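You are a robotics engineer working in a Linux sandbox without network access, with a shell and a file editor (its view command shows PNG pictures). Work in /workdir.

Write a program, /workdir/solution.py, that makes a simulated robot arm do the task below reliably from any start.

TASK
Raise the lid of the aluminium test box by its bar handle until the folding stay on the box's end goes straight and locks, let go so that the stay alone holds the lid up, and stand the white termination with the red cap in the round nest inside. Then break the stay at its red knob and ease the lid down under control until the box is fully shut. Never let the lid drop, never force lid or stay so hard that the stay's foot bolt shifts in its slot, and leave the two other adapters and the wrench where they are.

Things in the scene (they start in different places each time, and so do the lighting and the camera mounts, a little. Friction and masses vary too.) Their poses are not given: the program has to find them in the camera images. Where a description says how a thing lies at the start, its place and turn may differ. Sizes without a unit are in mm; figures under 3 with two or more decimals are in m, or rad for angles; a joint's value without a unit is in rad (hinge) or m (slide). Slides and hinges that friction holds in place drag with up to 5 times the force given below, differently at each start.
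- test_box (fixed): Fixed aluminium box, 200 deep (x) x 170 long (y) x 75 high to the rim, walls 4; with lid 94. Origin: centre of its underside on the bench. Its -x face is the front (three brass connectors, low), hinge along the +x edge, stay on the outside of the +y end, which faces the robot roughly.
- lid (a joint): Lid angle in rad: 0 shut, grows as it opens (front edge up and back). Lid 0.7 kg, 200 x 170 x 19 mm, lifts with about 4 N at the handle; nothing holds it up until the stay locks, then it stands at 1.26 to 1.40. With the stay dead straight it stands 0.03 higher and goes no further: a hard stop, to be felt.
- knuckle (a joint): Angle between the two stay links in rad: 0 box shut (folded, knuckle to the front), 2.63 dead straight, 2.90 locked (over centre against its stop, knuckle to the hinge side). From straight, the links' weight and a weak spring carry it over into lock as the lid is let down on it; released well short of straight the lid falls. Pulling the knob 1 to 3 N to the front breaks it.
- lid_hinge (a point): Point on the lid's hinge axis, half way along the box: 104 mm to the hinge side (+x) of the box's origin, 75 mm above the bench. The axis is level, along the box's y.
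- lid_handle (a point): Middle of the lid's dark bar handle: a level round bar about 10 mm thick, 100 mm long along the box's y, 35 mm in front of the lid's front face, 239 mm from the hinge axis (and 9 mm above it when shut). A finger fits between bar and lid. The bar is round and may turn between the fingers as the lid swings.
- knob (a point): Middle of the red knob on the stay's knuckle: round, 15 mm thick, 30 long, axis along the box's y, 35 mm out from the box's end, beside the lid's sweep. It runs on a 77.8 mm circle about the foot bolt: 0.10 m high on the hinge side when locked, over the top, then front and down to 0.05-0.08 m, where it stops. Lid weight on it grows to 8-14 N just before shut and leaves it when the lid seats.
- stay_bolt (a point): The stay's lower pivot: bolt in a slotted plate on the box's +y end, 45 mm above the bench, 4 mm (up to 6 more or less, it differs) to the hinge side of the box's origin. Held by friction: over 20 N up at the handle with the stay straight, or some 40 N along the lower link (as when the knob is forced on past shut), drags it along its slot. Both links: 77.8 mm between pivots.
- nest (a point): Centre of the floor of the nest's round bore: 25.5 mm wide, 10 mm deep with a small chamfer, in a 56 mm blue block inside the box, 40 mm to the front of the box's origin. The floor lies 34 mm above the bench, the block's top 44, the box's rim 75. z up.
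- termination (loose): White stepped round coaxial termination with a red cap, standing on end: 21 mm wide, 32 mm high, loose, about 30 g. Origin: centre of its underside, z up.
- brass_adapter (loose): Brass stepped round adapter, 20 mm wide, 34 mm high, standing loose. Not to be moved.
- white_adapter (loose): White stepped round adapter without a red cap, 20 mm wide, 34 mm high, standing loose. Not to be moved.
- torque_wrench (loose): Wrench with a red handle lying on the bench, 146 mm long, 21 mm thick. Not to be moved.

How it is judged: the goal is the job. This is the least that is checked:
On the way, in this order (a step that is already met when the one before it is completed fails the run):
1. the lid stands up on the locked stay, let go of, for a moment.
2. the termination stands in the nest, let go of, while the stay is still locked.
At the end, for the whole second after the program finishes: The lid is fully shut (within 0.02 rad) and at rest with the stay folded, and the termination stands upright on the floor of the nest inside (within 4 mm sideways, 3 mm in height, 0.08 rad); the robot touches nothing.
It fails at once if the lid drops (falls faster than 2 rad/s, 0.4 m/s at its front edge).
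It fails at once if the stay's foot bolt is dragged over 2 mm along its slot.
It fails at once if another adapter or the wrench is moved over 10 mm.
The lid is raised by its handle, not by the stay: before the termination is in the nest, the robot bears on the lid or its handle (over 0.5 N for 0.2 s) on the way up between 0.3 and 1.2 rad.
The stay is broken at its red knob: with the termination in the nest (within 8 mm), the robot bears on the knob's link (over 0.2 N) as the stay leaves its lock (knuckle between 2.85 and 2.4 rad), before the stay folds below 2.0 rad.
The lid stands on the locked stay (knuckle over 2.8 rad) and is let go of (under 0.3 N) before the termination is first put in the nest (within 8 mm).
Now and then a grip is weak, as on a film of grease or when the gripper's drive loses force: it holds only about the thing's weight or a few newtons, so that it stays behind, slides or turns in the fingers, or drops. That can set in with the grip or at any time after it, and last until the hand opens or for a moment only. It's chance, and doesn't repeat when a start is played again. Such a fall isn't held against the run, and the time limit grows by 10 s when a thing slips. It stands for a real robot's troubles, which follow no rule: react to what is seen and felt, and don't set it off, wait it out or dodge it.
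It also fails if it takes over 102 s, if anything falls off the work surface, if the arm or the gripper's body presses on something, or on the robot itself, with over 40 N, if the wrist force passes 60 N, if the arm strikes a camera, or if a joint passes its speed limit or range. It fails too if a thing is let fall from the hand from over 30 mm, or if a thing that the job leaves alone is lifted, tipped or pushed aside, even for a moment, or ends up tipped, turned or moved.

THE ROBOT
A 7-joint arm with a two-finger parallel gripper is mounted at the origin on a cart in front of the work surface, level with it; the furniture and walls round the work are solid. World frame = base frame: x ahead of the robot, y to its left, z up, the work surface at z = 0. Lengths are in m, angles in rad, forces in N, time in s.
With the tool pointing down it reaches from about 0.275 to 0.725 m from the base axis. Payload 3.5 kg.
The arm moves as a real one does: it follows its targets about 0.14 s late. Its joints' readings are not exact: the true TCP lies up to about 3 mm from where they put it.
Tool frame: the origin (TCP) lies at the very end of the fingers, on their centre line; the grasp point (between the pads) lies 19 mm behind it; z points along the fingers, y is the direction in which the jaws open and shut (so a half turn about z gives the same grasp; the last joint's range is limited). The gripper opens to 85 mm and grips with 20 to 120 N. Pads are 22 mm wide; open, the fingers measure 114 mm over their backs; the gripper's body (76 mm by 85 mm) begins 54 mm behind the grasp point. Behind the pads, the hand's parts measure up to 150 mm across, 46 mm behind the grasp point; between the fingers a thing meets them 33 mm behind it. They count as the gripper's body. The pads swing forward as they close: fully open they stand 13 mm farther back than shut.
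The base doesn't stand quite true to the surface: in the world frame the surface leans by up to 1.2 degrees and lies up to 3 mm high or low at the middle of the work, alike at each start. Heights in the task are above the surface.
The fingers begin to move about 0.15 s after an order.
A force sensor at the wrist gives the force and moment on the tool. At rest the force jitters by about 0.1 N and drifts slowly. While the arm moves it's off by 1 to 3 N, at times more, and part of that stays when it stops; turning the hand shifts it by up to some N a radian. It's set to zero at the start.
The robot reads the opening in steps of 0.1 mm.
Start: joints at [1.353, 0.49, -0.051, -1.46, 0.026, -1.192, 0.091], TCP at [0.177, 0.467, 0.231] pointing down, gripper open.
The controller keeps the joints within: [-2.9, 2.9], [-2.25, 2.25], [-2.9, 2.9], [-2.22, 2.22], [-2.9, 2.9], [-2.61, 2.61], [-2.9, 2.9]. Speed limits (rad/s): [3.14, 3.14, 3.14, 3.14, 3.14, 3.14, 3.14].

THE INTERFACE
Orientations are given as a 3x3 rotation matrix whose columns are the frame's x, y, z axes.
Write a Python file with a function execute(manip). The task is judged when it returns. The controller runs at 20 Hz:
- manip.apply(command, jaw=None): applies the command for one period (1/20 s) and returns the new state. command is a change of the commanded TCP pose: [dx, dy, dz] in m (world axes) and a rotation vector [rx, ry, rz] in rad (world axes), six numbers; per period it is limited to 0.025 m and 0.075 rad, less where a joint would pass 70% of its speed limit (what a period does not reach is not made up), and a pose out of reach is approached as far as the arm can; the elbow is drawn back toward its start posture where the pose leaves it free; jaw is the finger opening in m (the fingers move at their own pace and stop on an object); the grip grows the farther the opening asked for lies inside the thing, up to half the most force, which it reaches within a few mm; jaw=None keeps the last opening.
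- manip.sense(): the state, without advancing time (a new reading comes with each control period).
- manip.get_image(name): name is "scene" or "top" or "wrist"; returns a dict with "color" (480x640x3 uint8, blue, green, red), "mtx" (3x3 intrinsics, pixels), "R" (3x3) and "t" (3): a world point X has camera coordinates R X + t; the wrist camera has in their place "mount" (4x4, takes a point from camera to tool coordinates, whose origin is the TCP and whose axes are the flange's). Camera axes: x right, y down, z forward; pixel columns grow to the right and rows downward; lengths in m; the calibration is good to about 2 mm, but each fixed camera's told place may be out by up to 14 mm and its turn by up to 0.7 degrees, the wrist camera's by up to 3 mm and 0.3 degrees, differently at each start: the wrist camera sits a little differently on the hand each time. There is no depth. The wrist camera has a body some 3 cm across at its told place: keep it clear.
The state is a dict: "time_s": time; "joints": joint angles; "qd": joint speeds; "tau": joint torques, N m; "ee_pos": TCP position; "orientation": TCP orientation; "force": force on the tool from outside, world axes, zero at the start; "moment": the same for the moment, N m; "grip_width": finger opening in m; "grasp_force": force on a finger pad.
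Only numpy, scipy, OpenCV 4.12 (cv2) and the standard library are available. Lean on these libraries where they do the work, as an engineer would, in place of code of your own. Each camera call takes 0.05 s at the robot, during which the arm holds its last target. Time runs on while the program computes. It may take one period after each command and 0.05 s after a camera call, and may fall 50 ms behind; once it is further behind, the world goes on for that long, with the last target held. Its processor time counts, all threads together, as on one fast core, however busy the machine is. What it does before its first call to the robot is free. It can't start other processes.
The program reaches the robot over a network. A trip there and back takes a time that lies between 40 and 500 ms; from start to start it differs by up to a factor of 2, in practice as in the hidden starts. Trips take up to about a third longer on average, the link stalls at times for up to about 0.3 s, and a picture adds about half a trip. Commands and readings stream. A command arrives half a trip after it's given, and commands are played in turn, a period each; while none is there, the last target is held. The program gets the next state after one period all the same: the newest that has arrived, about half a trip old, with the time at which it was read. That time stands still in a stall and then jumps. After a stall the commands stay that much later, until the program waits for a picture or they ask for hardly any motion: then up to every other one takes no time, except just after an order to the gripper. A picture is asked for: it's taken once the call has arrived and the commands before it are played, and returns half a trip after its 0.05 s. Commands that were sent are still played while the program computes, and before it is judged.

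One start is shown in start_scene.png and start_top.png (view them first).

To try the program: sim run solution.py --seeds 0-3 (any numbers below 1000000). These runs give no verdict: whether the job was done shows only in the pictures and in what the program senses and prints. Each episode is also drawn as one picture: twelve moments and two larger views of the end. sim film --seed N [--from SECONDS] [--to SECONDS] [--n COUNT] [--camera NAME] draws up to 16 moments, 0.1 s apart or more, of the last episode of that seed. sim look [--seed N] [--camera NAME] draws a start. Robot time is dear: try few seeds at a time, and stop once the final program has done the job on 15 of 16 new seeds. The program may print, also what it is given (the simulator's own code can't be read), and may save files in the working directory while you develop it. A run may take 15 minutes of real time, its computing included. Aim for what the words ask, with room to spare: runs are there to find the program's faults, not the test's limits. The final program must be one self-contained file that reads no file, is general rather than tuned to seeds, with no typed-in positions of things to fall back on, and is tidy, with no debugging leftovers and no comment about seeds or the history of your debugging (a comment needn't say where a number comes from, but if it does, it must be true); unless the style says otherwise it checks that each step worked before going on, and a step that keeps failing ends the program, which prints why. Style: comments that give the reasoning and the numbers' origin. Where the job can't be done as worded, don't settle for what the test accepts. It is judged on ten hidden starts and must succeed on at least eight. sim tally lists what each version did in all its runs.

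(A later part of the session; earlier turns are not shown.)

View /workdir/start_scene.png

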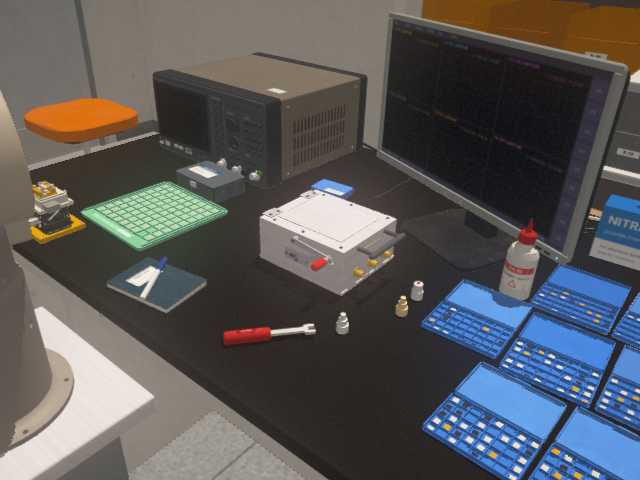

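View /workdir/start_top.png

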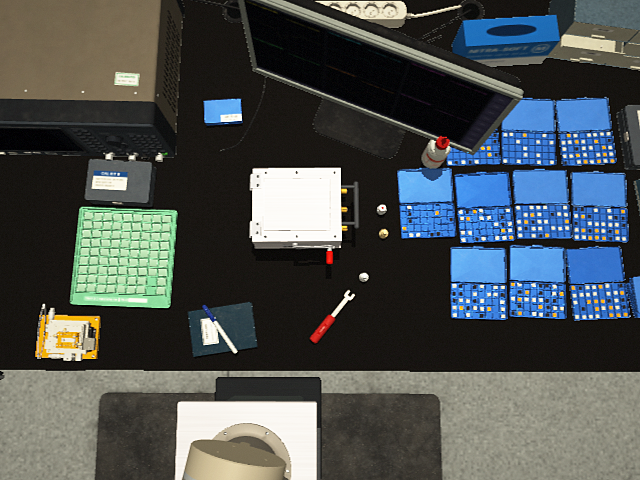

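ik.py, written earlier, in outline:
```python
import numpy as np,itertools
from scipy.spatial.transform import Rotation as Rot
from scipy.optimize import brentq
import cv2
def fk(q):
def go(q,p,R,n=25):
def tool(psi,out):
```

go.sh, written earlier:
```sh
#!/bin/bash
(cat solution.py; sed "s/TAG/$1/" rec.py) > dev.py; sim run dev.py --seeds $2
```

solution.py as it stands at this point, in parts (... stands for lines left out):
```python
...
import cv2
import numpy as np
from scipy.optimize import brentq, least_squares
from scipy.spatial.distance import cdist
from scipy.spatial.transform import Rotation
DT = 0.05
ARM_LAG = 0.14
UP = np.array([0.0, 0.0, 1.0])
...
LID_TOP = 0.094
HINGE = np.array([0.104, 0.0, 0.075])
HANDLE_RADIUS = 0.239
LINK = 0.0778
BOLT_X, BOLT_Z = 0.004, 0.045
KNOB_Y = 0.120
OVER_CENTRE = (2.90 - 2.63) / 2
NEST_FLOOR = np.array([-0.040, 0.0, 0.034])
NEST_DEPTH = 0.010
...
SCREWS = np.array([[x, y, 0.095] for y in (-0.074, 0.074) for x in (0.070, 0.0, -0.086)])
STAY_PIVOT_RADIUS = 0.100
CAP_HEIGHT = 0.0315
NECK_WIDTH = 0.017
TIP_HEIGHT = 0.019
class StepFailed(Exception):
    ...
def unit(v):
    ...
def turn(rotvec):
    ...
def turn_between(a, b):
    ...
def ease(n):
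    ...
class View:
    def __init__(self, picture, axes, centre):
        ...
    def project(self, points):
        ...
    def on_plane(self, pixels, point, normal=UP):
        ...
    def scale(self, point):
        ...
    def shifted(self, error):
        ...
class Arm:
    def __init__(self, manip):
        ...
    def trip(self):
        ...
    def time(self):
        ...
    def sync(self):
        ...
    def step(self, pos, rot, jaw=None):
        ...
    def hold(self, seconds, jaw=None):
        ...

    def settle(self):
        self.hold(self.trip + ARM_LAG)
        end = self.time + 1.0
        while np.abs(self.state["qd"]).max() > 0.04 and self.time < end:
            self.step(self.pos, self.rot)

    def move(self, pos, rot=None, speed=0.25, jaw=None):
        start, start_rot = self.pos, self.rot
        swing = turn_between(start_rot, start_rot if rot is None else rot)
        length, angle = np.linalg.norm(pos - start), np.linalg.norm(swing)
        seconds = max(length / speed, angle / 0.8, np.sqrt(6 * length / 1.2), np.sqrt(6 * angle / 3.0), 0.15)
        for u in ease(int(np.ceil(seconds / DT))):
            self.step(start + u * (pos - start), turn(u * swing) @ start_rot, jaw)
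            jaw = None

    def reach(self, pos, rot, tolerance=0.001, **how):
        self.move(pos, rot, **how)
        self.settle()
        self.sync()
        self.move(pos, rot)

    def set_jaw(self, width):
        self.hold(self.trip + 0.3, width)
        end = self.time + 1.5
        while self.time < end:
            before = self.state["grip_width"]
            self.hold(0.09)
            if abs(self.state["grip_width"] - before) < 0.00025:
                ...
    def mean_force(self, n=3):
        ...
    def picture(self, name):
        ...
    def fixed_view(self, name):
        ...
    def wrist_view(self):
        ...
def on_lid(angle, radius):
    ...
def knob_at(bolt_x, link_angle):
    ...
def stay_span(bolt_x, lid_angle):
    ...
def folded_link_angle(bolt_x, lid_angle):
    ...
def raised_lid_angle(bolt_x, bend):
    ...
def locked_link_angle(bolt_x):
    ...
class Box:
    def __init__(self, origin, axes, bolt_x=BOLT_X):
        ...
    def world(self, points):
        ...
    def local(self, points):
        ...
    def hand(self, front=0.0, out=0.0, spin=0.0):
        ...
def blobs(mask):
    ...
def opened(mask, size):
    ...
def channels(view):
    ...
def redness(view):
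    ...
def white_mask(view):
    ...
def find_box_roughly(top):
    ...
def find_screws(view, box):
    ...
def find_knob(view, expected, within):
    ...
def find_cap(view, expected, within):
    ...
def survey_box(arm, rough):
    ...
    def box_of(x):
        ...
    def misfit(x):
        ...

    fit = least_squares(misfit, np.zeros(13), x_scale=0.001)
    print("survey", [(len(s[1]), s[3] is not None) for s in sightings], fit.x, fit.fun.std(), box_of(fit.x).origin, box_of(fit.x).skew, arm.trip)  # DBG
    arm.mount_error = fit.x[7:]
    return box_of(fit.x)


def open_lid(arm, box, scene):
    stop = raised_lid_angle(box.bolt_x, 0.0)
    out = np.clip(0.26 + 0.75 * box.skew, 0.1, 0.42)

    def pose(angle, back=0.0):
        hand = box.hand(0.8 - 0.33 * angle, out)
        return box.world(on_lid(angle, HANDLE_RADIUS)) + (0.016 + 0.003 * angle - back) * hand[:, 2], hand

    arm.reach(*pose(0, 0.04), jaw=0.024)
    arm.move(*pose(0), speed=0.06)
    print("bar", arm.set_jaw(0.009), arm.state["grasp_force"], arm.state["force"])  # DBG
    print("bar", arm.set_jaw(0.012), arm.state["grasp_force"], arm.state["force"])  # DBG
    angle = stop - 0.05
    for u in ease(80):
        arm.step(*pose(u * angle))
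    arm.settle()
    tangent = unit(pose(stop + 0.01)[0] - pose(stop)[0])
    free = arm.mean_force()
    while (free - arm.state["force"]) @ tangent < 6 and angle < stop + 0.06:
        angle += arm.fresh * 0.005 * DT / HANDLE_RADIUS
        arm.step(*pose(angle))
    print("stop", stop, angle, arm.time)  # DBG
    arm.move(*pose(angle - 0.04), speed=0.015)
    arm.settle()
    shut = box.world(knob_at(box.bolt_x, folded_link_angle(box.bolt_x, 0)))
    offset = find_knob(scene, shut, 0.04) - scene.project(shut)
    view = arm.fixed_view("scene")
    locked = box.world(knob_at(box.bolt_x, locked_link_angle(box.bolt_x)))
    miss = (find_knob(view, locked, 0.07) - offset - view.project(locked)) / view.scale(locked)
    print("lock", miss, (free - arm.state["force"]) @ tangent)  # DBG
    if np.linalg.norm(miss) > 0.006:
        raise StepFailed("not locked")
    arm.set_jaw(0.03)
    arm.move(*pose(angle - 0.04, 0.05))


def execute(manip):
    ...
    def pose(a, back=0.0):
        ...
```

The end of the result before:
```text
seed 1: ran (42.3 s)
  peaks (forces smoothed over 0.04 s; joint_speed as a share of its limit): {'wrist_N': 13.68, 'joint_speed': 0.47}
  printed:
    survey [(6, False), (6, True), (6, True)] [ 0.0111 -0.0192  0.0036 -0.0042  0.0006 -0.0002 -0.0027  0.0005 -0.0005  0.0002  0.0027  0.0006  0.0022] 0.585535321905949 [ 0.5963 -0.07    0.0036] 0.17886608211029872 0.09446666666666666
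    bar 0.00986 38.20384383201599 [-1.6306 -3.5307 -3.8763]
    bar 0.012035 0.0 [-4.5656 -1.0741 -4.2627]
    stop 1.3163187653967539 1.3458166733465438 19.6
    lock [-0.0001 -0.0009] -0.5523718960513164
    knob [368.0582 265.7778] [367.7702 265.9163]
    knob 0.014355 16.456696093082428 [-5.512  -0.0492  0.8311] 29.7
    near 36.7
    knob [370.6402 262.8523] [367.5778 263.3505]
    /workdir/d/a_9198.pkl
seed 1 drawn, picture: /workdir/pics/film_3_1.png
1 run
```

```bash
cd /workdir; cat > pl.py <<'E'
import pickle,sys,cv2,numpy as np
log,ims=pickle.load(open(sys.argv[1],'rb'))
im=[cv2.putText(i['color'].copy(),'%d %.1f'%(k,s['time_s']),(5,20),0,.7,(0,255,0),2) for k,(n,i,s) in enumerate(ims)][2:]
while len(im)%3: im.append(im[0]*0)
cv2.imwrite('m.png',np.vstack([np.hstack(im[k:k+3]) for k in range(0,len(im),3)]))
S=[l[2] for l in log];t=np.array([s['time_s'] for s in S])
t0,t1=map(float,sys.argv[2:4]) if len(sys.argv)>2 else (0,t[-1])
rows=[]
for k,sc in (('force',1),('ee_pos',1000),('grip_width',1000),('grasp_force',1)):
    m=(t>=t0)&(t<=t1);y=np.array([s[k] for s in S]).reshape(len(S),-1)[m]*sc;h=450 if k=='force' else 220
    a=np.full((h,1800,3),255,np.uint8);lo,hi=y.min()-.5,y.max()+.5
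    for g in np.arange(np.ceil(t0),t1,1 if t1-t0<50 else 2):x=int((g-t0)/(t1-t0)*1800);cv2.line(a,(x,0),(x,h),(225,)*3);cv2.putText(a,'%d'%g,(x,h-3),0,.4,(0,0,0))
    for g in np.linspace(lo,hi,9):v=int((hi-g)/(hi-lo)*h);cv2.line(a,(0,v),(1800,v),(225,)*3);cv2.putText(a,'%.1f'%g,(0,v),0,.4,(0,0,0))
    for j in range(y.shape[1]):cv2.polylines(a,[np.c_[(t[m]-t0)/(t1-t0)*1800,(hi-y[:,j])/(hi-lo)*h].astype(np.int32)],False,[(0,0,255),(0,160,0),(255,0,0)][j])
    cv2.putText(a,k,(60,15),0,.5,(0,0,0));rows.append(a)
cv2.imwrite('m2.png',np.vstack(rows))
E
python3 pl.py d/a_9198.pkl 8 42
```

View /workdir/m.png

View /workdir/m2.png

View /workdir/pics/film_3_1.png

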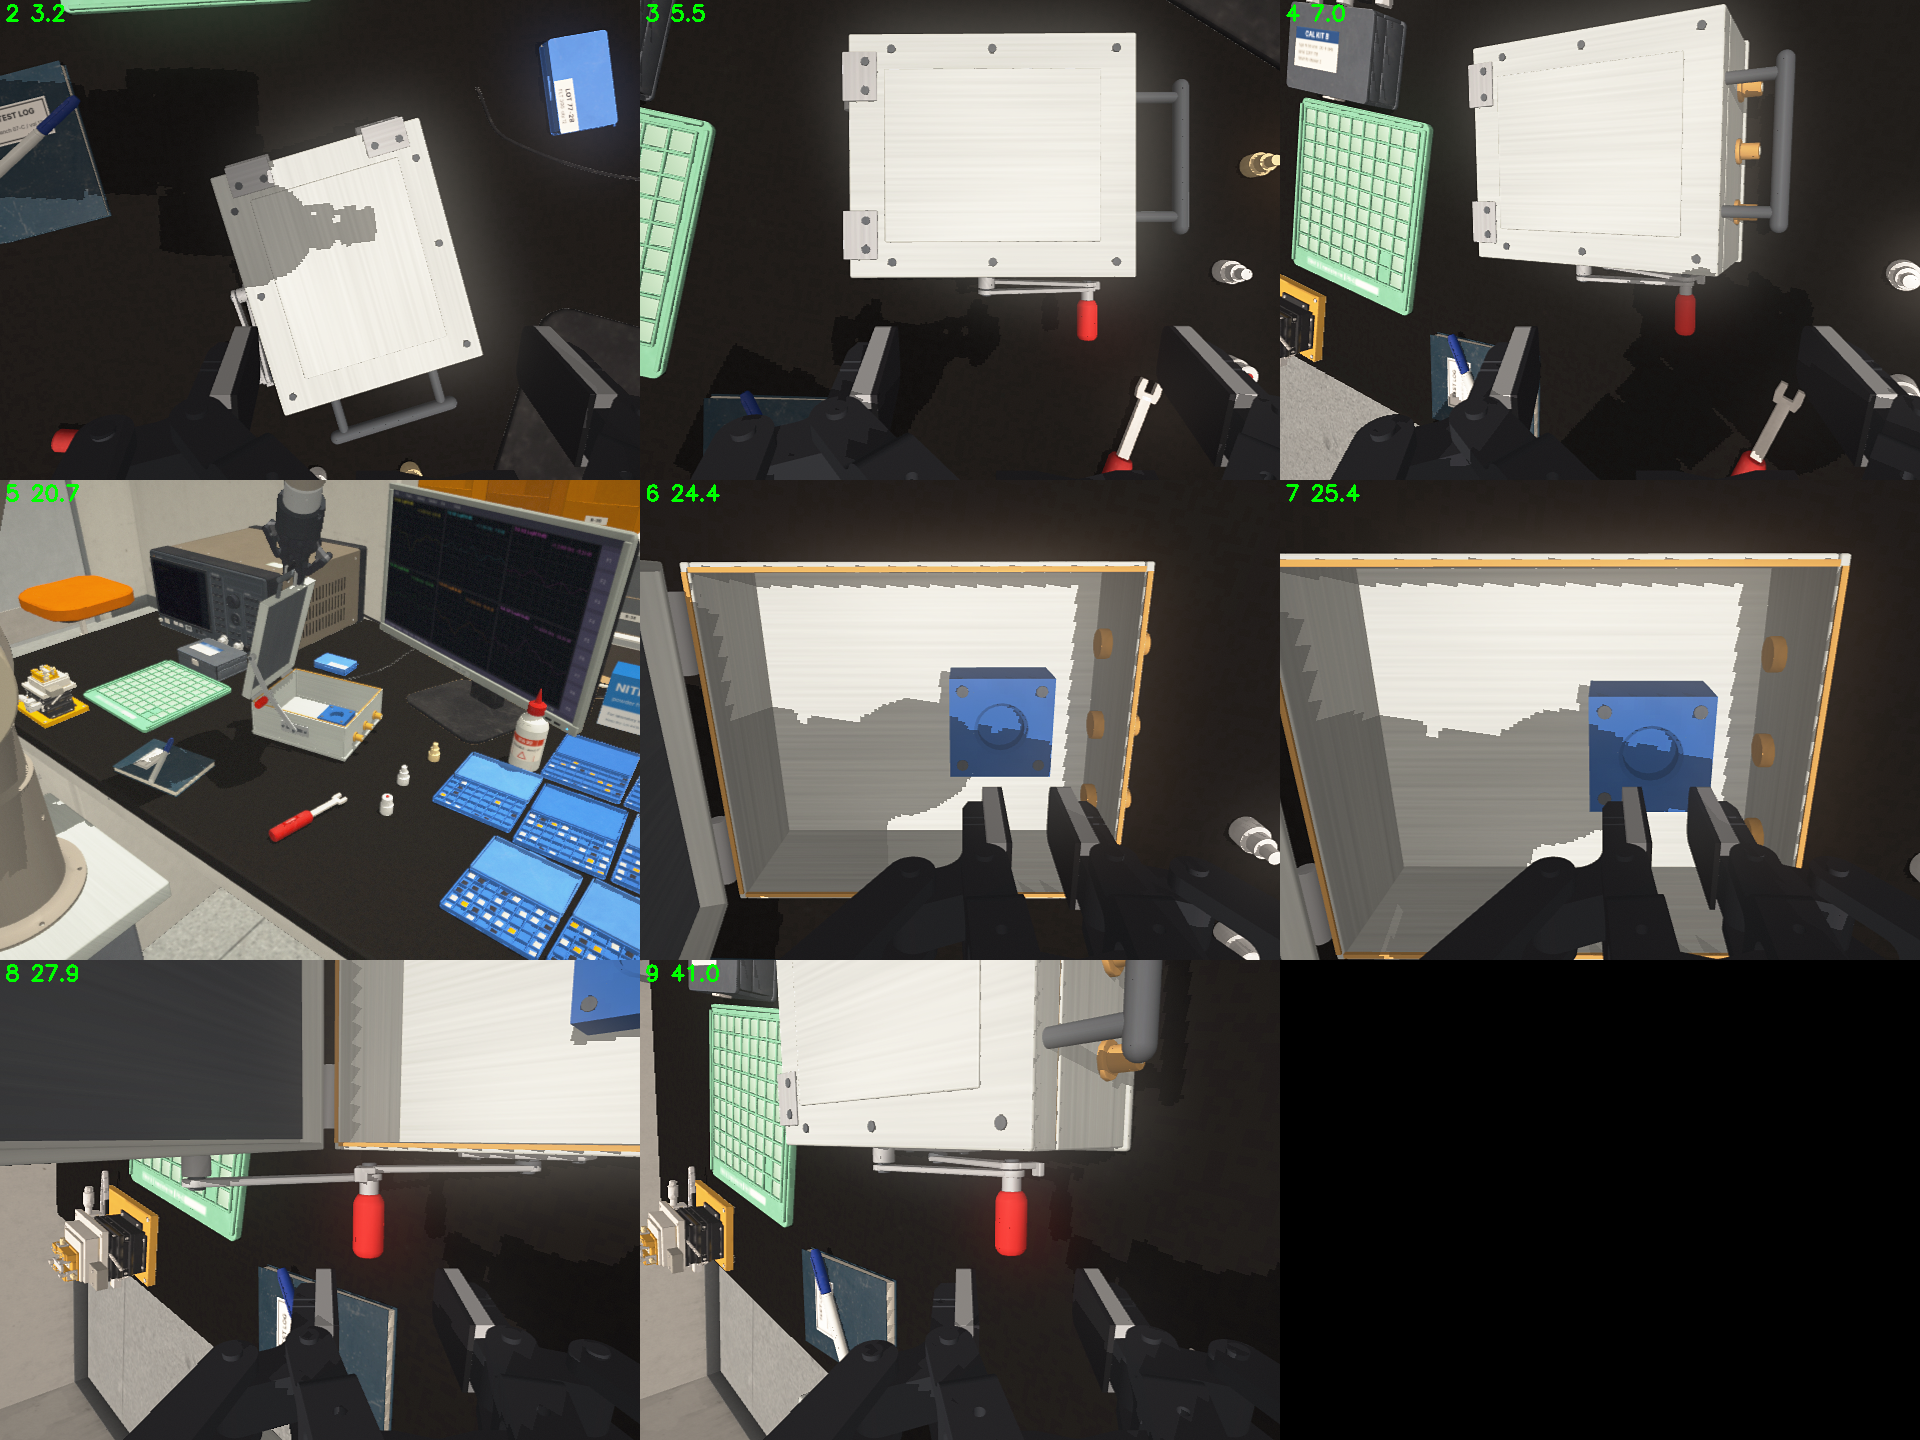

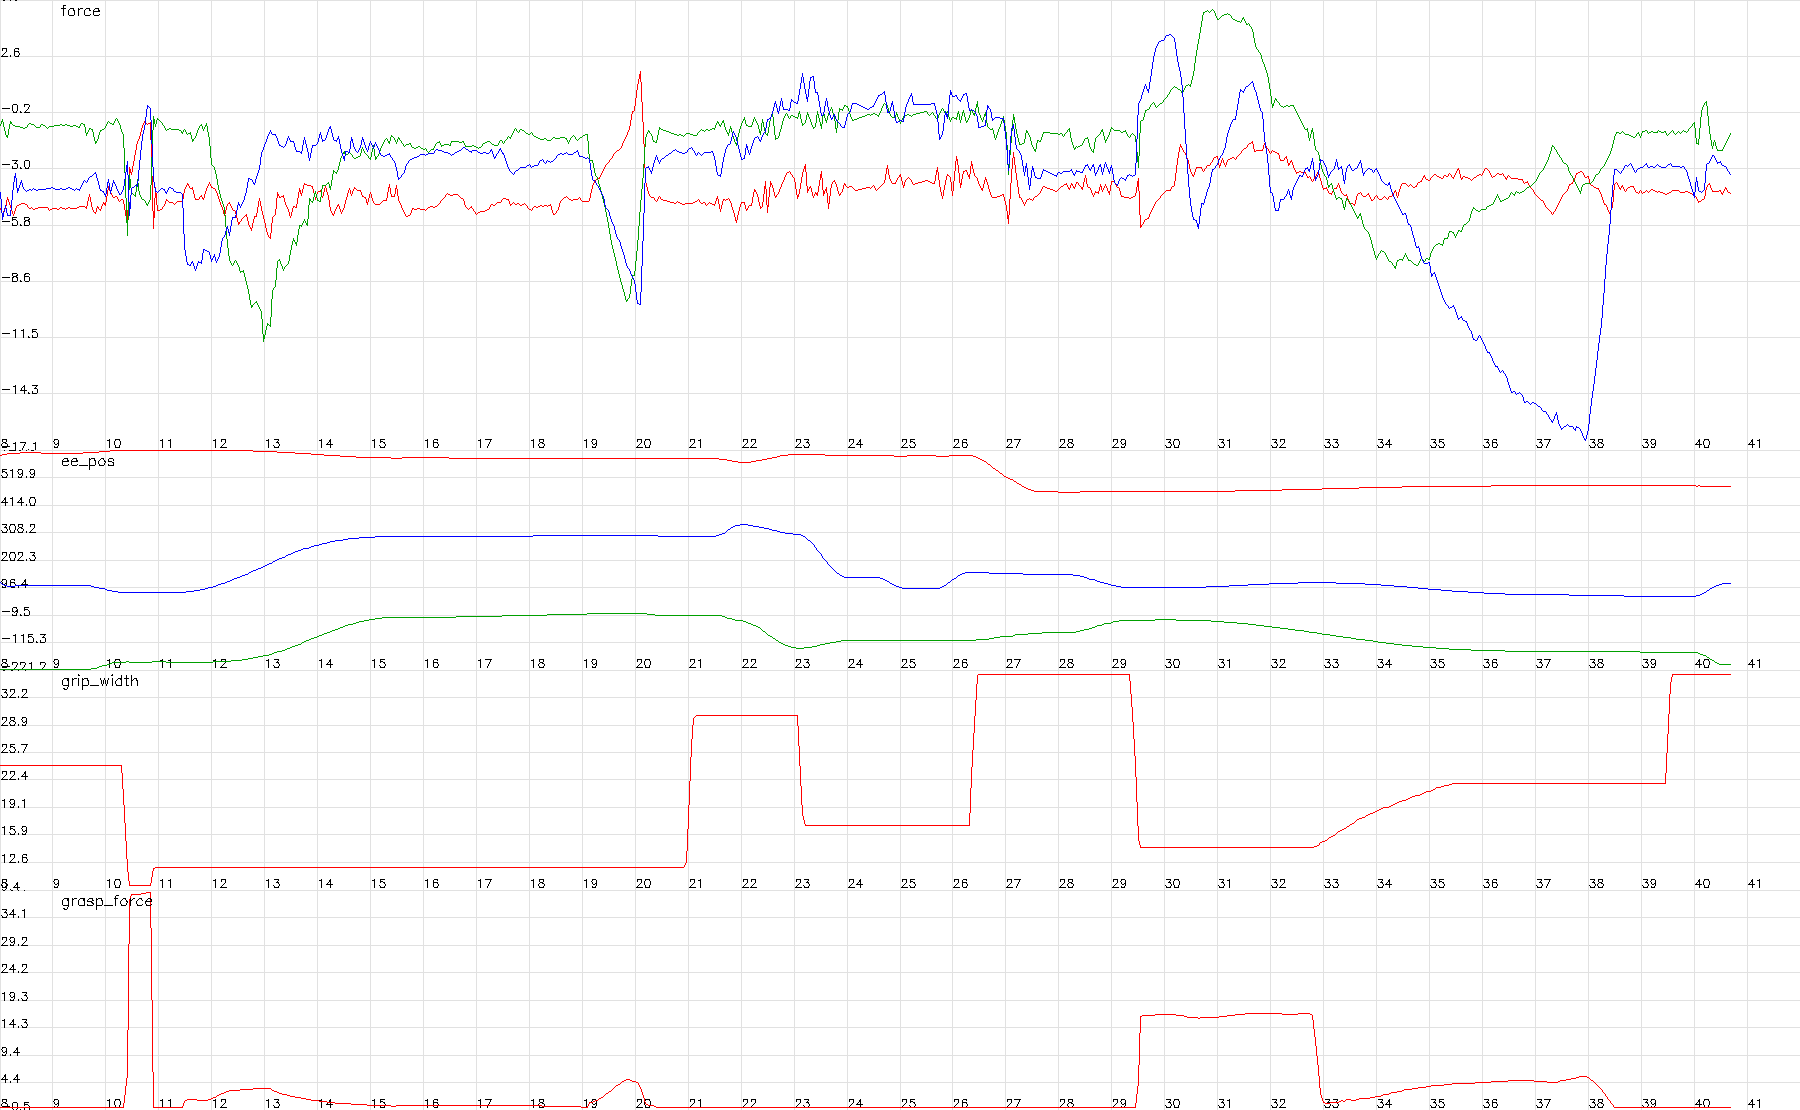

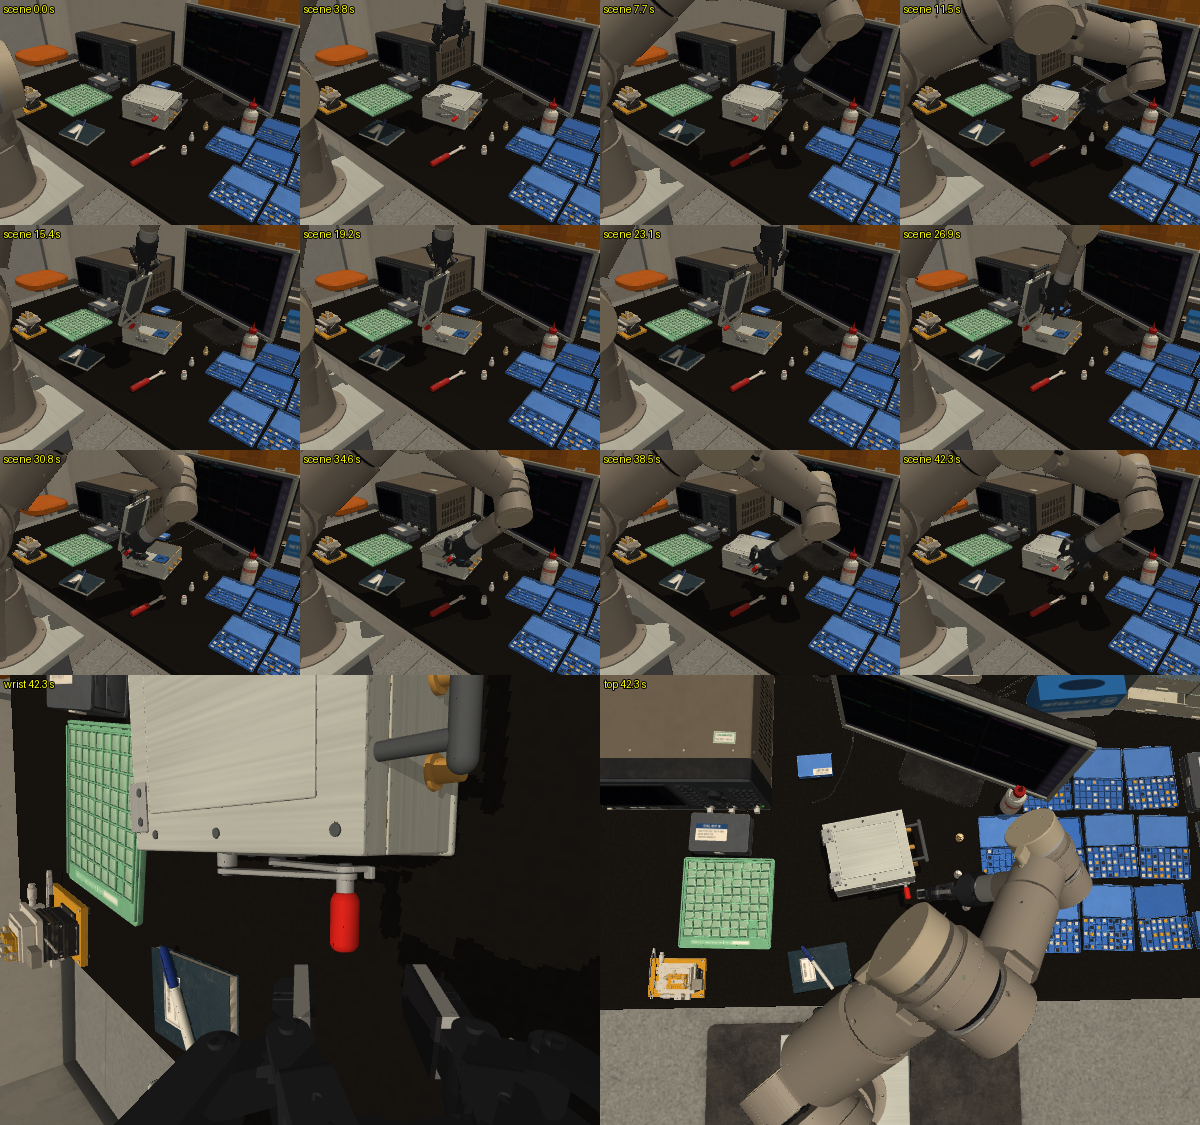

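```bash
cd /workdir; cat > cl.py <<'E'
from solution import *
import ik,itertools
b=Box(np.zeros(3),np.eye(3))
for f,o in (((.75,.75),(.17,.17)),((.55,.87),(.15,.15)),((.55,.87),(.15,.26))):
  res=[]
  for bx in (-.002,.004,.01):
    m=[9,9]
    for th in np.linspace(0,raised_lid_angle(bx,0),200):
        a=folded_link_angle(bx,th);h=b.hand(np.interp(a,[1,2.1],f),np.interp(a,[1.5,2.1],o))
        c=knob_at(bx,a)+[0,.003,0]+h@[.0788,-.0222,-.1437+.016];l=turn([0,-th,0])@(c-HINGE)
        m=np.minimum(m,[np.linalg.norm(l-np.clip(l,[-.204,-.085,0],[0,.085,.019])),np.linalg.norm(l-np.clip(l,[-.239,-.05,.0095],[-.239,.05,.0095]))-.005])
    res.append(m*1000)
  print(f,o,res)
  for c,yaw in itertools.product([(.53,.06),(.55,.05),(.55,-.07)],(-14,)):
    B=Box(np.r_[c,0],turn([0,0,np.radians(90+yaw)]));q,_=ik.go(ik.q0,B.world([0,0,.2]),B.hand(),50);Q=[]
    for i,a in enumerate(np.linspace(.84,3,12)):
        h=B.hand(np.interp(a,[1,2.1],f),np.interp(a,[1.5,2.1],o));p=B.world(knob_at(.004,a))+.016*h[:,2]
        if i==0:q,_=ik.go(q,p-.06*h[:,2],h);Q.append(q)
        q,_=ik.go(q,p,h,5);Q.append(q)
    q,_=ik.go(q,p-.06*h[:,2],h);Q.append(q)
    print('  ',np.array(Q)[:,3],np.array(Q)[:,5].max())
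E
python3 cl.py
```

```text
(0.75, 0.75) (0.17, 0.17) [array([68.46, 35.11]), array([66.2 , 32.53]), array([63.4 , 29.49])]
   [-2.1  -2.08 -2.07 -2.06 -2.06 -2.05 -2.05 -2.05 -2.04 -2.04 -2.04 -2.03 -2.03 -2.02] -0.7237902279024914
   [-2.05 -2.03 -2.02 -2.01 -2.   -2.   -2.   -1.99 -1.99 -1.99 -1.98 -1.98 -1.97 -1.97] -0.7183551696699662
   [-1.91 -1.93 -1.91 -1.9  -1.88 -1.87 -1.85 -1.84 -1.82 -1.81 -1.8  -1.8  -1.79 -1.76] -0.8491127663077789
(0.55, 0.87) (0.15, 0.15) [array([65.66, 41.16]), array([69.43, 38.3 ]), array([70.85, 34.87])]
   [-2.06 -2.05 -2.04 -2.05 -2.05 -2.04 -2.04 -2.02 -2.01 -2.01 -2.   -1.99 -1.98 -1.97] -0.5339588179409487
   [-2.02 -2.   -2.   -2.   -2.   -1.99 -1.98 -1.97 -1.96 -1.95 -1.94 -1.94 -1.93 -1.92] -0.5487996688906002
   [-1.92 -1.94 -1.92 -1.9  -1.88 -1.85 -1.83 -1.79 -1.77 -1.76 -1.75 -1.74 -1.73 -1.68] -0.7121863802356927
(0.55, 0.87) (0.15, 0.26) [array([65.66, 52.47]), array([69.43, 49.93]), array([73.32, 46.92])]
   [-2.06 -2.05 -2.04 -2.05 -2.05 -2.06 -2.09 -2.1  -2.1  -2.09 -2.08 -2.07 -2.06 -2.06] -0.5339588179409487
   [-2.02 -2.   -2.   -2.   -2.   -2.01 -2.03 -2.05 -2.04 -2.03 -2.02 -2.02 -2.01 -2.01] -0.5487996688906002
   [-1.92 -1.94 -1.92 -1.9  -1.88 -1.87 -1.87 -1.87 -1.86 -1.84 -1.83 -1.82 -1.81 -1.78] -0.7121863802356927
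```

```bash
cd /workdir; python3 - <<'E'
s=open('solution.py').read()
s=s[:s.index('def open_lid')]
s=s.replace('''    def move(self, pos, rot=None, speed=0.25, jaw=None):''','''    def move(self, pos, rot=None, speed=0.25, jaw=None, until=None):''')
s=s.replace('''start_rot, jaw)
            jaw = None
''','''start_rot, jaw)
            jaw = None
            if until and until():
                return True
        return False

    def creep(self, pose, start, end, rate, until):
        s = start
        while s < end and not until():
            s += self.fresh * rate * DT
            self.step(*pose(s))
        deadline = self.time + self.trip + ARM_LAG
        while self.time < deadline and not until():
            self.step(self.pos, self.rot)
        return s, until()
''')
s=s.replace("rot, tolerance=0.001, **how","rot, **how")
s=s.replace('''    @property
    def time(''','''    @property
    def feeling_speed(self):
        return min(0.002 / (self.trip + ARM_LAG), 0.006)

    @property
    def time(''')
s+='''class StayWatch:
    def __init__(self, arm, box, first_view):
        self.arm, self.box = arm, box
        self.shut, self.locked = folded_link_angle(box.bolt_x, 0), locked_link_angle(box.bolt_x)
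        knob = box.world(knob_at(box.bolt_x, self.shut))
        pixel = find_knob(first_view, knob, 0.045)
        if pixel is None:
            raise StepFailed("the scene camera does not show the knob")
        self.offset = pixel - first_view.project(knob)

    def state(self):
        view = self.arm.fixed_view("scene")
        for name, angle in (("locked", self.locked), ("shut", self.shut)):
            knob = self.box.world(knob_at(self.box.bolt_x, angle))
            pixel = find_knob(view, knob, 0.05)
            if pixel is not None: print("stay", name, (pixel - self.offset - view.project(knob)) / view.scale(knob))  # DBG
            if pixel is not None and np.linalg.norm(pixel - self.offset - view.project(knob)) < 0.006 * view.scale(knob):
                return name
        return "between"


def open_lid(arm, box, stay):
    stop = raised_lid_angle(box.bolt_x, 0.0)
    out = np.clip(0.26 + 0.75 * box.skew, 0.1, 0.42)

    def pose(angle, back=0.0):
        hand = box.hand(0.8 - 0.33 * angle, out)
        return box.world(on_lid(angle, HANDLE_RADIUS)) + (0.016 + 0.003 * angle - back) * hand[:, 2], hand

    def take_bar():
        arm.reach(*pose(0, 0.04), jaw=0.024)
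        arm.move(*pose(0), speed=0.05)
        width = arm.set_jaw(0.009)
        print("bar", width, arm.state["grasp_force"], arm.time)  # DBG
        found = arm.state["grasp_force"] > 0.5
        arm.hold(0.2, 0.012 if found else 0.024)
        return found

    tangent = unit(pose(stop + 0.01)[0] - pose(stop)[0])
    holding = False
    for attempt in range(3):
        if not holding:
            if not take_bar():
                continue
            angle = stop - 0.03
            for u in ease(95):
                arm.step(*pose(u * angle))
            arm.settle()
        free = arm.mean_force()
        angle, felt = arm.creep(pose, angle, stop + 0.07, arm.feeling_speed / HANDLE_RADIUS,
                                lambda: (free - arm.state["force"]) @ tangent > 4 + 1.5 * attempt)
        print("stop", stop, angle - stop, felt, arm.time)  # DBG
        for u in ease(16):
            arm.step(*pose(angle - 0.04 * u))
        angle -= 0.04
        arm.hold(0.3)
        state = stay.state()
        holding = state == "between"
        if not holding:
            arm.hold(0.4, 0.03)
            arm.move(*pose(angle, 0.045))
            arm.move(arm.pos - 0.07 * box.axes[:, 0])
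            if state == "locked":
                return
    if holding:
        for u in ease(95):
            arm.step(*pose((1 - u) * angle))
        arm.set_jaw(0.024)
        arm.move(*pose(0, 0.04))
    raise StepFailed("the lid could not be raised onto its stay")


def find_nest(arm, box):
    top = box.world(NEST_FLOOR + NEST_DEPTH * UP)
    for height in (0.15, 0.18):
        arm.move(box.world([NEST_FLOOR[0] - 0.015, 0.01, height]), box.hand())
        view = arm.wrist_view()
        b, g, r = channels(view)
        contours = cv2.findContours(opened((b > 1.3 * r) & (b - r > 20), 3), cv2.RETR_EXTERNAL, cv2.CHAIN_APPROX_NONE)[0]
        for contour in contours:
            if cv2.pointPolygonTest(contour, tuple(view.project(top)), False) > 0:
                outline = box.local(view.on_plane(contour[:, 0], top, box.up))
                low, high = np.percentile(outline, [10, 90], axis=0)
                side = high[0] - low[0]
                nest = np.array([low[0] + side / 2, high[1] - side / 2, NEST_FLOOR[2]])
                print("nest", nest - NEST_FLOOR, side, arm.time)  # DBG
                if abs(side - 0.056) < 0.003 and np.linalg.norm(nest - NEST_FLOOR) < 0.006:
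                    return box.world(nest)
    raise StepFailed("the nest's blue block is not where the box puts it")


def termination_candidates(top, box):
    b, g, r = channels(top)
    centres, area, size = blobs(cv2.dilate((r > 100).astype(np.uint8), np.ones((2, 2), np.uint8)))
    scale = top.scale(box.origin)
    red = cv2.blur(np.maximum(redness(top), 0).astype(np.float32), (9, 9))
    blue = cv2.blur((b - r).astype(np.float32), (21, 21))
    centres = centres[(size.min(1) > 0.015 * scale) & (size.max(1) < 0.04 * scale)] - 0.5
    u, v = np.round(centres).astype(int).T
    places = top.on_plane(centres, 0.02 * UP)
    fits = (blue[v, u] < 25) & (np.abs(np.linalg.norm(places, axis=1) - 0.5) < 0.26) \\
        & (np.linalg.norm(places - box.origin, axis=1) < 0.42)
    print("cands", places[fits].tolist().__len__(), red[v, u][fits])  # DBG
    return places[fits][np.argsort(-red[v, u][fits])]


def clearest_spin(top, box, place, shift):
    v, u = np.nonzero(opened(top.color.max(2) > 90, 2))
    near = np.linalg.norm(np.c_[u, v] - top.project(place - shift), axis=1) < 0.12 * top.scale(place)
    things = (top.on_plane(np.c_[u, v][near], 0.02 * UP) + shift - place)[:, :2]
    things = things[np.linalg.norm(things, axis=1) > 0.018]
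    wall = (box.world([[-0.1, y, 0] for y in np.linspace(-0.085, 0.085, 35)]) - place)[:, :2]

    def room(spin):
        axes = box.hand(spin=spin)[:2, :2]
        gaps = [np.linalg.norm(np.maximum(np.abs(points @ axes) - half, 0), axis=1).min(initial=0.02)
                for points, half in ((things, (0.011, 0.033)), (wall, (0.02, 0.06)))]
        return min(gaps) - 0.002 * abs(spin)
    best = max(np.linspace(-0.7, 2.0, 28) - box.skew, key=room)
    print("spin", best, room(best))  # DBG
    return best


def carrying(arm):
    return arm.state["grip_width"] > NECK_WIDTH - 0.003


def nest_termination(arm, box, top, shift):
    nest = find_nest(arm, box)
    up = box.up
    for place in termination_candidates(top, box)[:3] + shift:
        hand = box.hand(spin=clearest_spin(top, box, place, shift))
        base = box.world(box.local(place) * [1, 1, 0])
        arm.move(base + 0.11 * up - 0.01 * hand[:, 0], hand, jaw=0.036)
        view = arm.wrist_view()
        pixel = find_cap(view, base + CAP_HEIGHT * up, 0.025)
        if pixel is not None:
            break
    else:
        raise StepFailed("no part with a red cap was found")
    print("term", view.on_plane(pixel, base + CAP_HEIGHT * up, up) - CAP_HEIGHT * up - base, base, arm.time)  # DBG
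    base = view.on_plane(pixel, base + CAP_HEIGHT * up, up) - CAP_HEIGHT * up
    arm.reach(base + 0.042 * up, hand)
    arm.move(base + TIP_HEIGHT * up, speed=0.05)
    arm.hold(0.2)
    arm.hold(0.05, 0.008)
    view = arm.wrist_view()
    gripped = find_cap(view, base + CAP_HEIGHT * up, 0.008)
    cap = arm.rot.T @ (view.on_plane(gripped, base + CAP_HEIGHT * up, up) - arm.pos)
    print("grip", arm.state["grip_width"], arm.state["grasp_force"], cap, gripped, arm.time)  # DBG
    lost = lambda: not carrying(arm)
    hand = box.hand()
    seated = nest + CAP_HEIGHT * up - hand @ cap
    if arm.move(arm.pos + 0.09 * up, until=lost) or arm.move(seated + 0.056 * up, hand, until=lost) or arm.move(seated + 0.016 * up, until=lost):
        arm.wrist_view()
        raise StepFailed("lost")
    view = arm.wrist_view()
    print("over", find_cap(view, arm.pos + arm.rot @ cap, 0.012) - gripped, arm.pos - seated - 0.016 * up, arm.time)  # DBG
    arm.move(seated + 0.012 * up, hand)
    arm.hold(0.2)
    free = arm.mean_force()
    depth, felt = arm.creep(lambda s: (seated - s * up, hand), -0.012, 0.005, 1.5 * arm.feeling_speed,
                            lambda: (arm.state["force"] - free) @ up > 3)
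    print("seat", depth, felt, arm.state["ee_pos"] - seated, arm.state["force"] - free, arm.time)  # DBG
    arm.move(seated + ((arm.state["ee_pos"] - seated) @ up) * up)
    arm.hold(0.4, 0.034)
    arm.move(seated + 0.1 * up)
    view = arm.wrist_view()
    pixel = find_cap(view, nest + CAP_HEIGHT * up, 0.02)
    print("placed", view.on_plane(pixel, nest + CAP_HEIGHT * up, up) - nest - CAP_HEIGHT * up, arm.time)  # DBG


def shut_lid(arm, box, stay):
    shift = np.zeros(3)

    def pose(angle, back=0.0):
        hand = box.hand(np.interp(angle, [1.0, 2.1], [0.55, 0.87]), np.interp(angle, [1.5, 2.1], [0.15, 0.24]))
        return box.world(knob_at(box.bolt_x, angle) + [0, 0.003, 0]) + shift + (0.017 - back) * hand[:, 2], hand

    arm.move(box.world([-0.03, 0.125, 0.16]), pose(stay.locked)[1], jaw=0.034)
    arm.move(*pose(stay.locked, 0.06))
    view = arm.wrist_view()
    knob = box.world(knob_at(box.bolt_x, stay.locked))
    print("knob", (find_knob(view, knob, 0.03) - view.project(knob)) / view.scale(knob))  # DBG
    arm.move(*pose(stay.locked), speed=0.06)
    arm.set_jaw(0.014)
    print("knob", arm.state["grip_width"], arm.state["grasp_force"], arm.time)  # DBG
    near = stay.shut - 0.13
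    for u in ease(130):
        angle = stay.locked + u * (near - stay.locked)
        arm.step(*pose(angle), jaw=np.interp(angle, [1.5, 1.9, 2.5], [0.014, 0.018, 0.022]))
    angle, felt = arm.creep(pose, near, stay.shut + 0.06, 0.004 / LINK, lambda: arm.state["grasp_force"] < 0.3)
    print("shut", angle - stay.shut, felt, arm.time)  # DBG
    arm.set_jaw(0.03)
    arm.move(*pose(angle, 0.07), speed=0.1)
    view = arm.wrist_view()
    knob = box.world(knob_at(box.bolt_x, stay.shut))
    print("knob", (find_knob(view, knob, 0.03) - view.project(knob)) / view.scale(knob))  # DBG


def execute(manip):
    arm = Arm(manip)
    top, scene = arm.fixed_view("top"), arm.fixed_view("scene")
    rough = find_box_roughly(top)
    box = survey_box(arm, rough)
    stay = StayWatch(arm, box, scene)
    open_lid(arm, box, stay)
    nest_termination(arm, box, top, (box.origin - rough.origin) * [1, 1, 0] + 0.007 * box.axes[:, 1])
    shut_lid(arm, box, stay)
'''
open('solution.py','w').write(s)
E
./go.sh b 2-5
```

```text
seed 2: ran (52.68 s)
  peaks (forces smoothed over 0.04 s; joint_speed as a share of its limit): {'wrist_N': 25.77, 'joint_speed': 0.44}
  printed:
    survey [(6, False), (6, True), (6, True)] [-0.0125 -0.0066  0.0021 -0.0042  0.0001 -0.003   0.001  -0.0008 -0.0009  0.0005  0.0035 -0.0034  0.0013] 0.4976394052701554 [ 0.5713 -0.0327  0.0021] -0.1684916014266534 0.17779999999999999
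    bar 0.00986 38.29242646694183 11.55
    stop 1.3468622573975846 0.03401673640167746 True 19.7917
    stay locked [ 0.0009 -0.0011]
    nest [-0.0004  0.0002  0.    ] 0.05590044388445917 24.4583
    cands 3 [0.0864 8.358  0.0494]
    spin -0.03150839857334656 0.01993698320285331
    term [ 0.0077  0.0013 -0.    ] [ 0.5193 -0.2639  0.0031] 26.2083
    grip 0.018125 59.054515957832336 [-0.0026  0.0014 -0.0119] [396.2112 353.1164] 28.95
    over [-0.0087  0.0902] [-0.0005 -0.0004 -0.0004] 31.7667
    seat 0.004200000000000006 True [ 0.0003  0.0003 -0.0009] [ 0.0276 -0.0463  3.8699] 34.15
    placed [ 0.0023 -0.0002  0.    ] 36.1583
    knob [ 0.0001 -0.0006]
    knob 0.014355 16.938133388757706 40.3167
    shut -0.01174807197943828 True 49.1
    knob [ 0.0007 -0.001 ]
    /workdir/d/b_6821.pkl
seed 3: ran (54.9 s, 0.05 s of it while the program computed)
  peaks (forces smoothed over 0.04 s; joint_speed as a share of its limit): {'wrist_N': 20.41, 'joint_speed': 0.45}
  printed:
    survey [(6, False), (5, True), (6, True)] [-0.      0.0074  0.0035 -0.002   0.0014 -0.001  -0.0049 -0.0003  0.      0.0012  0.0007 -0.0016  0.0007] 0.49936841899133644 [ 0.5593 -0.0485  0.0035] 0.032609749662516646 0.14999999999999966
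    bar 0.00986 38.07993292808533 11.2
    stop 1.2986241662249574 0.03276150627615437 True 19.35
    stay locked [-0.0003  0.001 ]
    nest [-0.0007 -0.0002  0.    ] 0.05579696656964778 24.1167
    cands 4 [0.0617 0.0617 0.1235 6.3951]
    spin 1.6673902503374838 0.016665219499325035
    term [ 0.0102  0.0032 -0.    ] [ 0.4013 -0.2671  0.0041] 26.9167
    grip 0.01798 58.9819997549057 [-0.0009  0.0019 -0.0123] [396.0192 345.4462] 30.5417
    over [0.2711 0.2595] [-0.0004  0.0002 -0.0002] 34.4833
    seat 0.003750000000000006 True [ 0.0002 -0.0001 -0.0009] [-0.7491  0.1337  4.1559] 36.7917
    placed [ 0.0017  0.0006 -0.    ] 38.7583
    knob [ 0.0008 -0.0008]
    knob 0.014355 16.814557313919067 42.8167
    shut -0.016889460154245306 True 51.525
    knob [ 0.0015 -0.0005]
    /workdir/d/b_6701.pkl
seed 4: ran (32.73 s)
  peaks (forces smoothed over 0.04 s; joint_speed as a share of its limit): {'wrist_N': 12.47, 'joint_speed': 0.48}
  printed:
    survey [(6, False), (6, True), (6, True)] [ 0.0119 -0.0037  0.0017 -0.0036  0.0004  0.0109  0.0011 -0.0005  0.0002 -0.0003  0.001  -0.002   0.0013] 0.44745495101621036 [ 0.5622 -0.0073  0.0017] -0.16637288947833226 0.12226666666666641
    bar 0.00986 38.72242033481598 10.9917
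    stop 1.3476337408826626 0.02899581589958511 True 18.775
    stay locked [ 0.0003 -0.0006]
    nest [-0.001  -0.0001  0.    ] 0.05574955779001312 23.3083
    cands 4 [0.0741 8.0123 0.0617 0.0494]
    spin 2.1663728894783323 0.012489144636110346
    term [ 0.0119 -0.0003 -0.    ] [ 0.608  -0.1774  0.0023] 26.7333
    grip 0.020155 9.421549290418625 [-0.0002  0.0013 -0.0125] [394.6132 342.3951] 30.2417
    Traceback (most recent call last):
      File "/workdir/dev.py", line 550, in execute
        try:_execute(r)
            ~~~~~~~~^^^
      File "/workdir/dev.py", line 535, in execute
        nest_termination(arm, box, top, (box.origin - rough.origin) * [1, 1, 0] + 0.007 * box.axes[:, 1])
        ~~~~~~~~~~~~~~~~^^^^^^^^^^^^^^^^^^^^^^^^^^^^^^^^^^^^^^^^^^^^^^^^^^^^^^^^^^^^^^^^^^^^^^^^^^^^^^^^^
      File "/workdir/dev.py", line 483, in nest_termination
        raise StepFailed("lost")
    program.StepFailed: lost
    
    /workdir/d/b_3969.pkl
seed 5: ran (52.22 s)
  peaks (forces smoothed over 0.04 s; joint_speed as a share of its limit): {'wrist_N': 30.1, 'joint_speed': 0.47}
  printed:
    survey [(6, False), (6, True), (6, True)] [ 0.0019  0.0019  0.0019 -0.0037  0.0023  0.005  -0.0057 -0.0008  0.0012  0.0007 -0.0024 -0.003   0.0004] 0.5083431080974993 [ 0.5477 -0.0069  0.0019] -0.0887279131829502 0.17226666666666654
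    bar 0.00986 38.69907081127167 11.2083
    stop 1.2924592974393487 0.03276150627615437 True 19.1667
    stay locked [-0.0002  0.0006]
    nest [-0.0009  0.      0.    ] 0.05562146302662613 23.7833
    cands 4 [0.0494 7.4198 0.1111 0.0988]
    spin -0.011272086817049665 0.0199774558263659
    term [ 0.0103 -0.0027 -0.    ] [ 0.6138 -0.2873  0.0028] 25.6
    grip 0.01827 59.34308588504791 [-0.0015  0.0018 -0.0126] [397.7992 342.3052] 28.25
    over [0.1925 0.0823] [-0.0004  0.0001  0.0003] 31.2583
    seat 0.004650000000000006 True [ 0.0006 -0.     -0.0015] [0.1514 0.2144 4.5601] 33.6333
    placed [ 0.0022 -0.0002 -0.    ] 35.6833
    knob [ 0.0005 -0.0017]
    knob 0.014355 17.067851722240448 39.8667
    shut -0.009177377892034766 True 48.7167
    knob [ 0.0011 -0.0015]
    /workdir/d/b_3581.pkl
seed 2 drawn, picture: /workdir/pics/film_7_2.png
seed 3 drawn, picture: /workdir/pics/film_7_3.png
seed 4 drawn, picture: /workdir/pics/film_7_4.png
seed 5 drawn, picture: /workdir/pics/film_7_5.png
4 run
```

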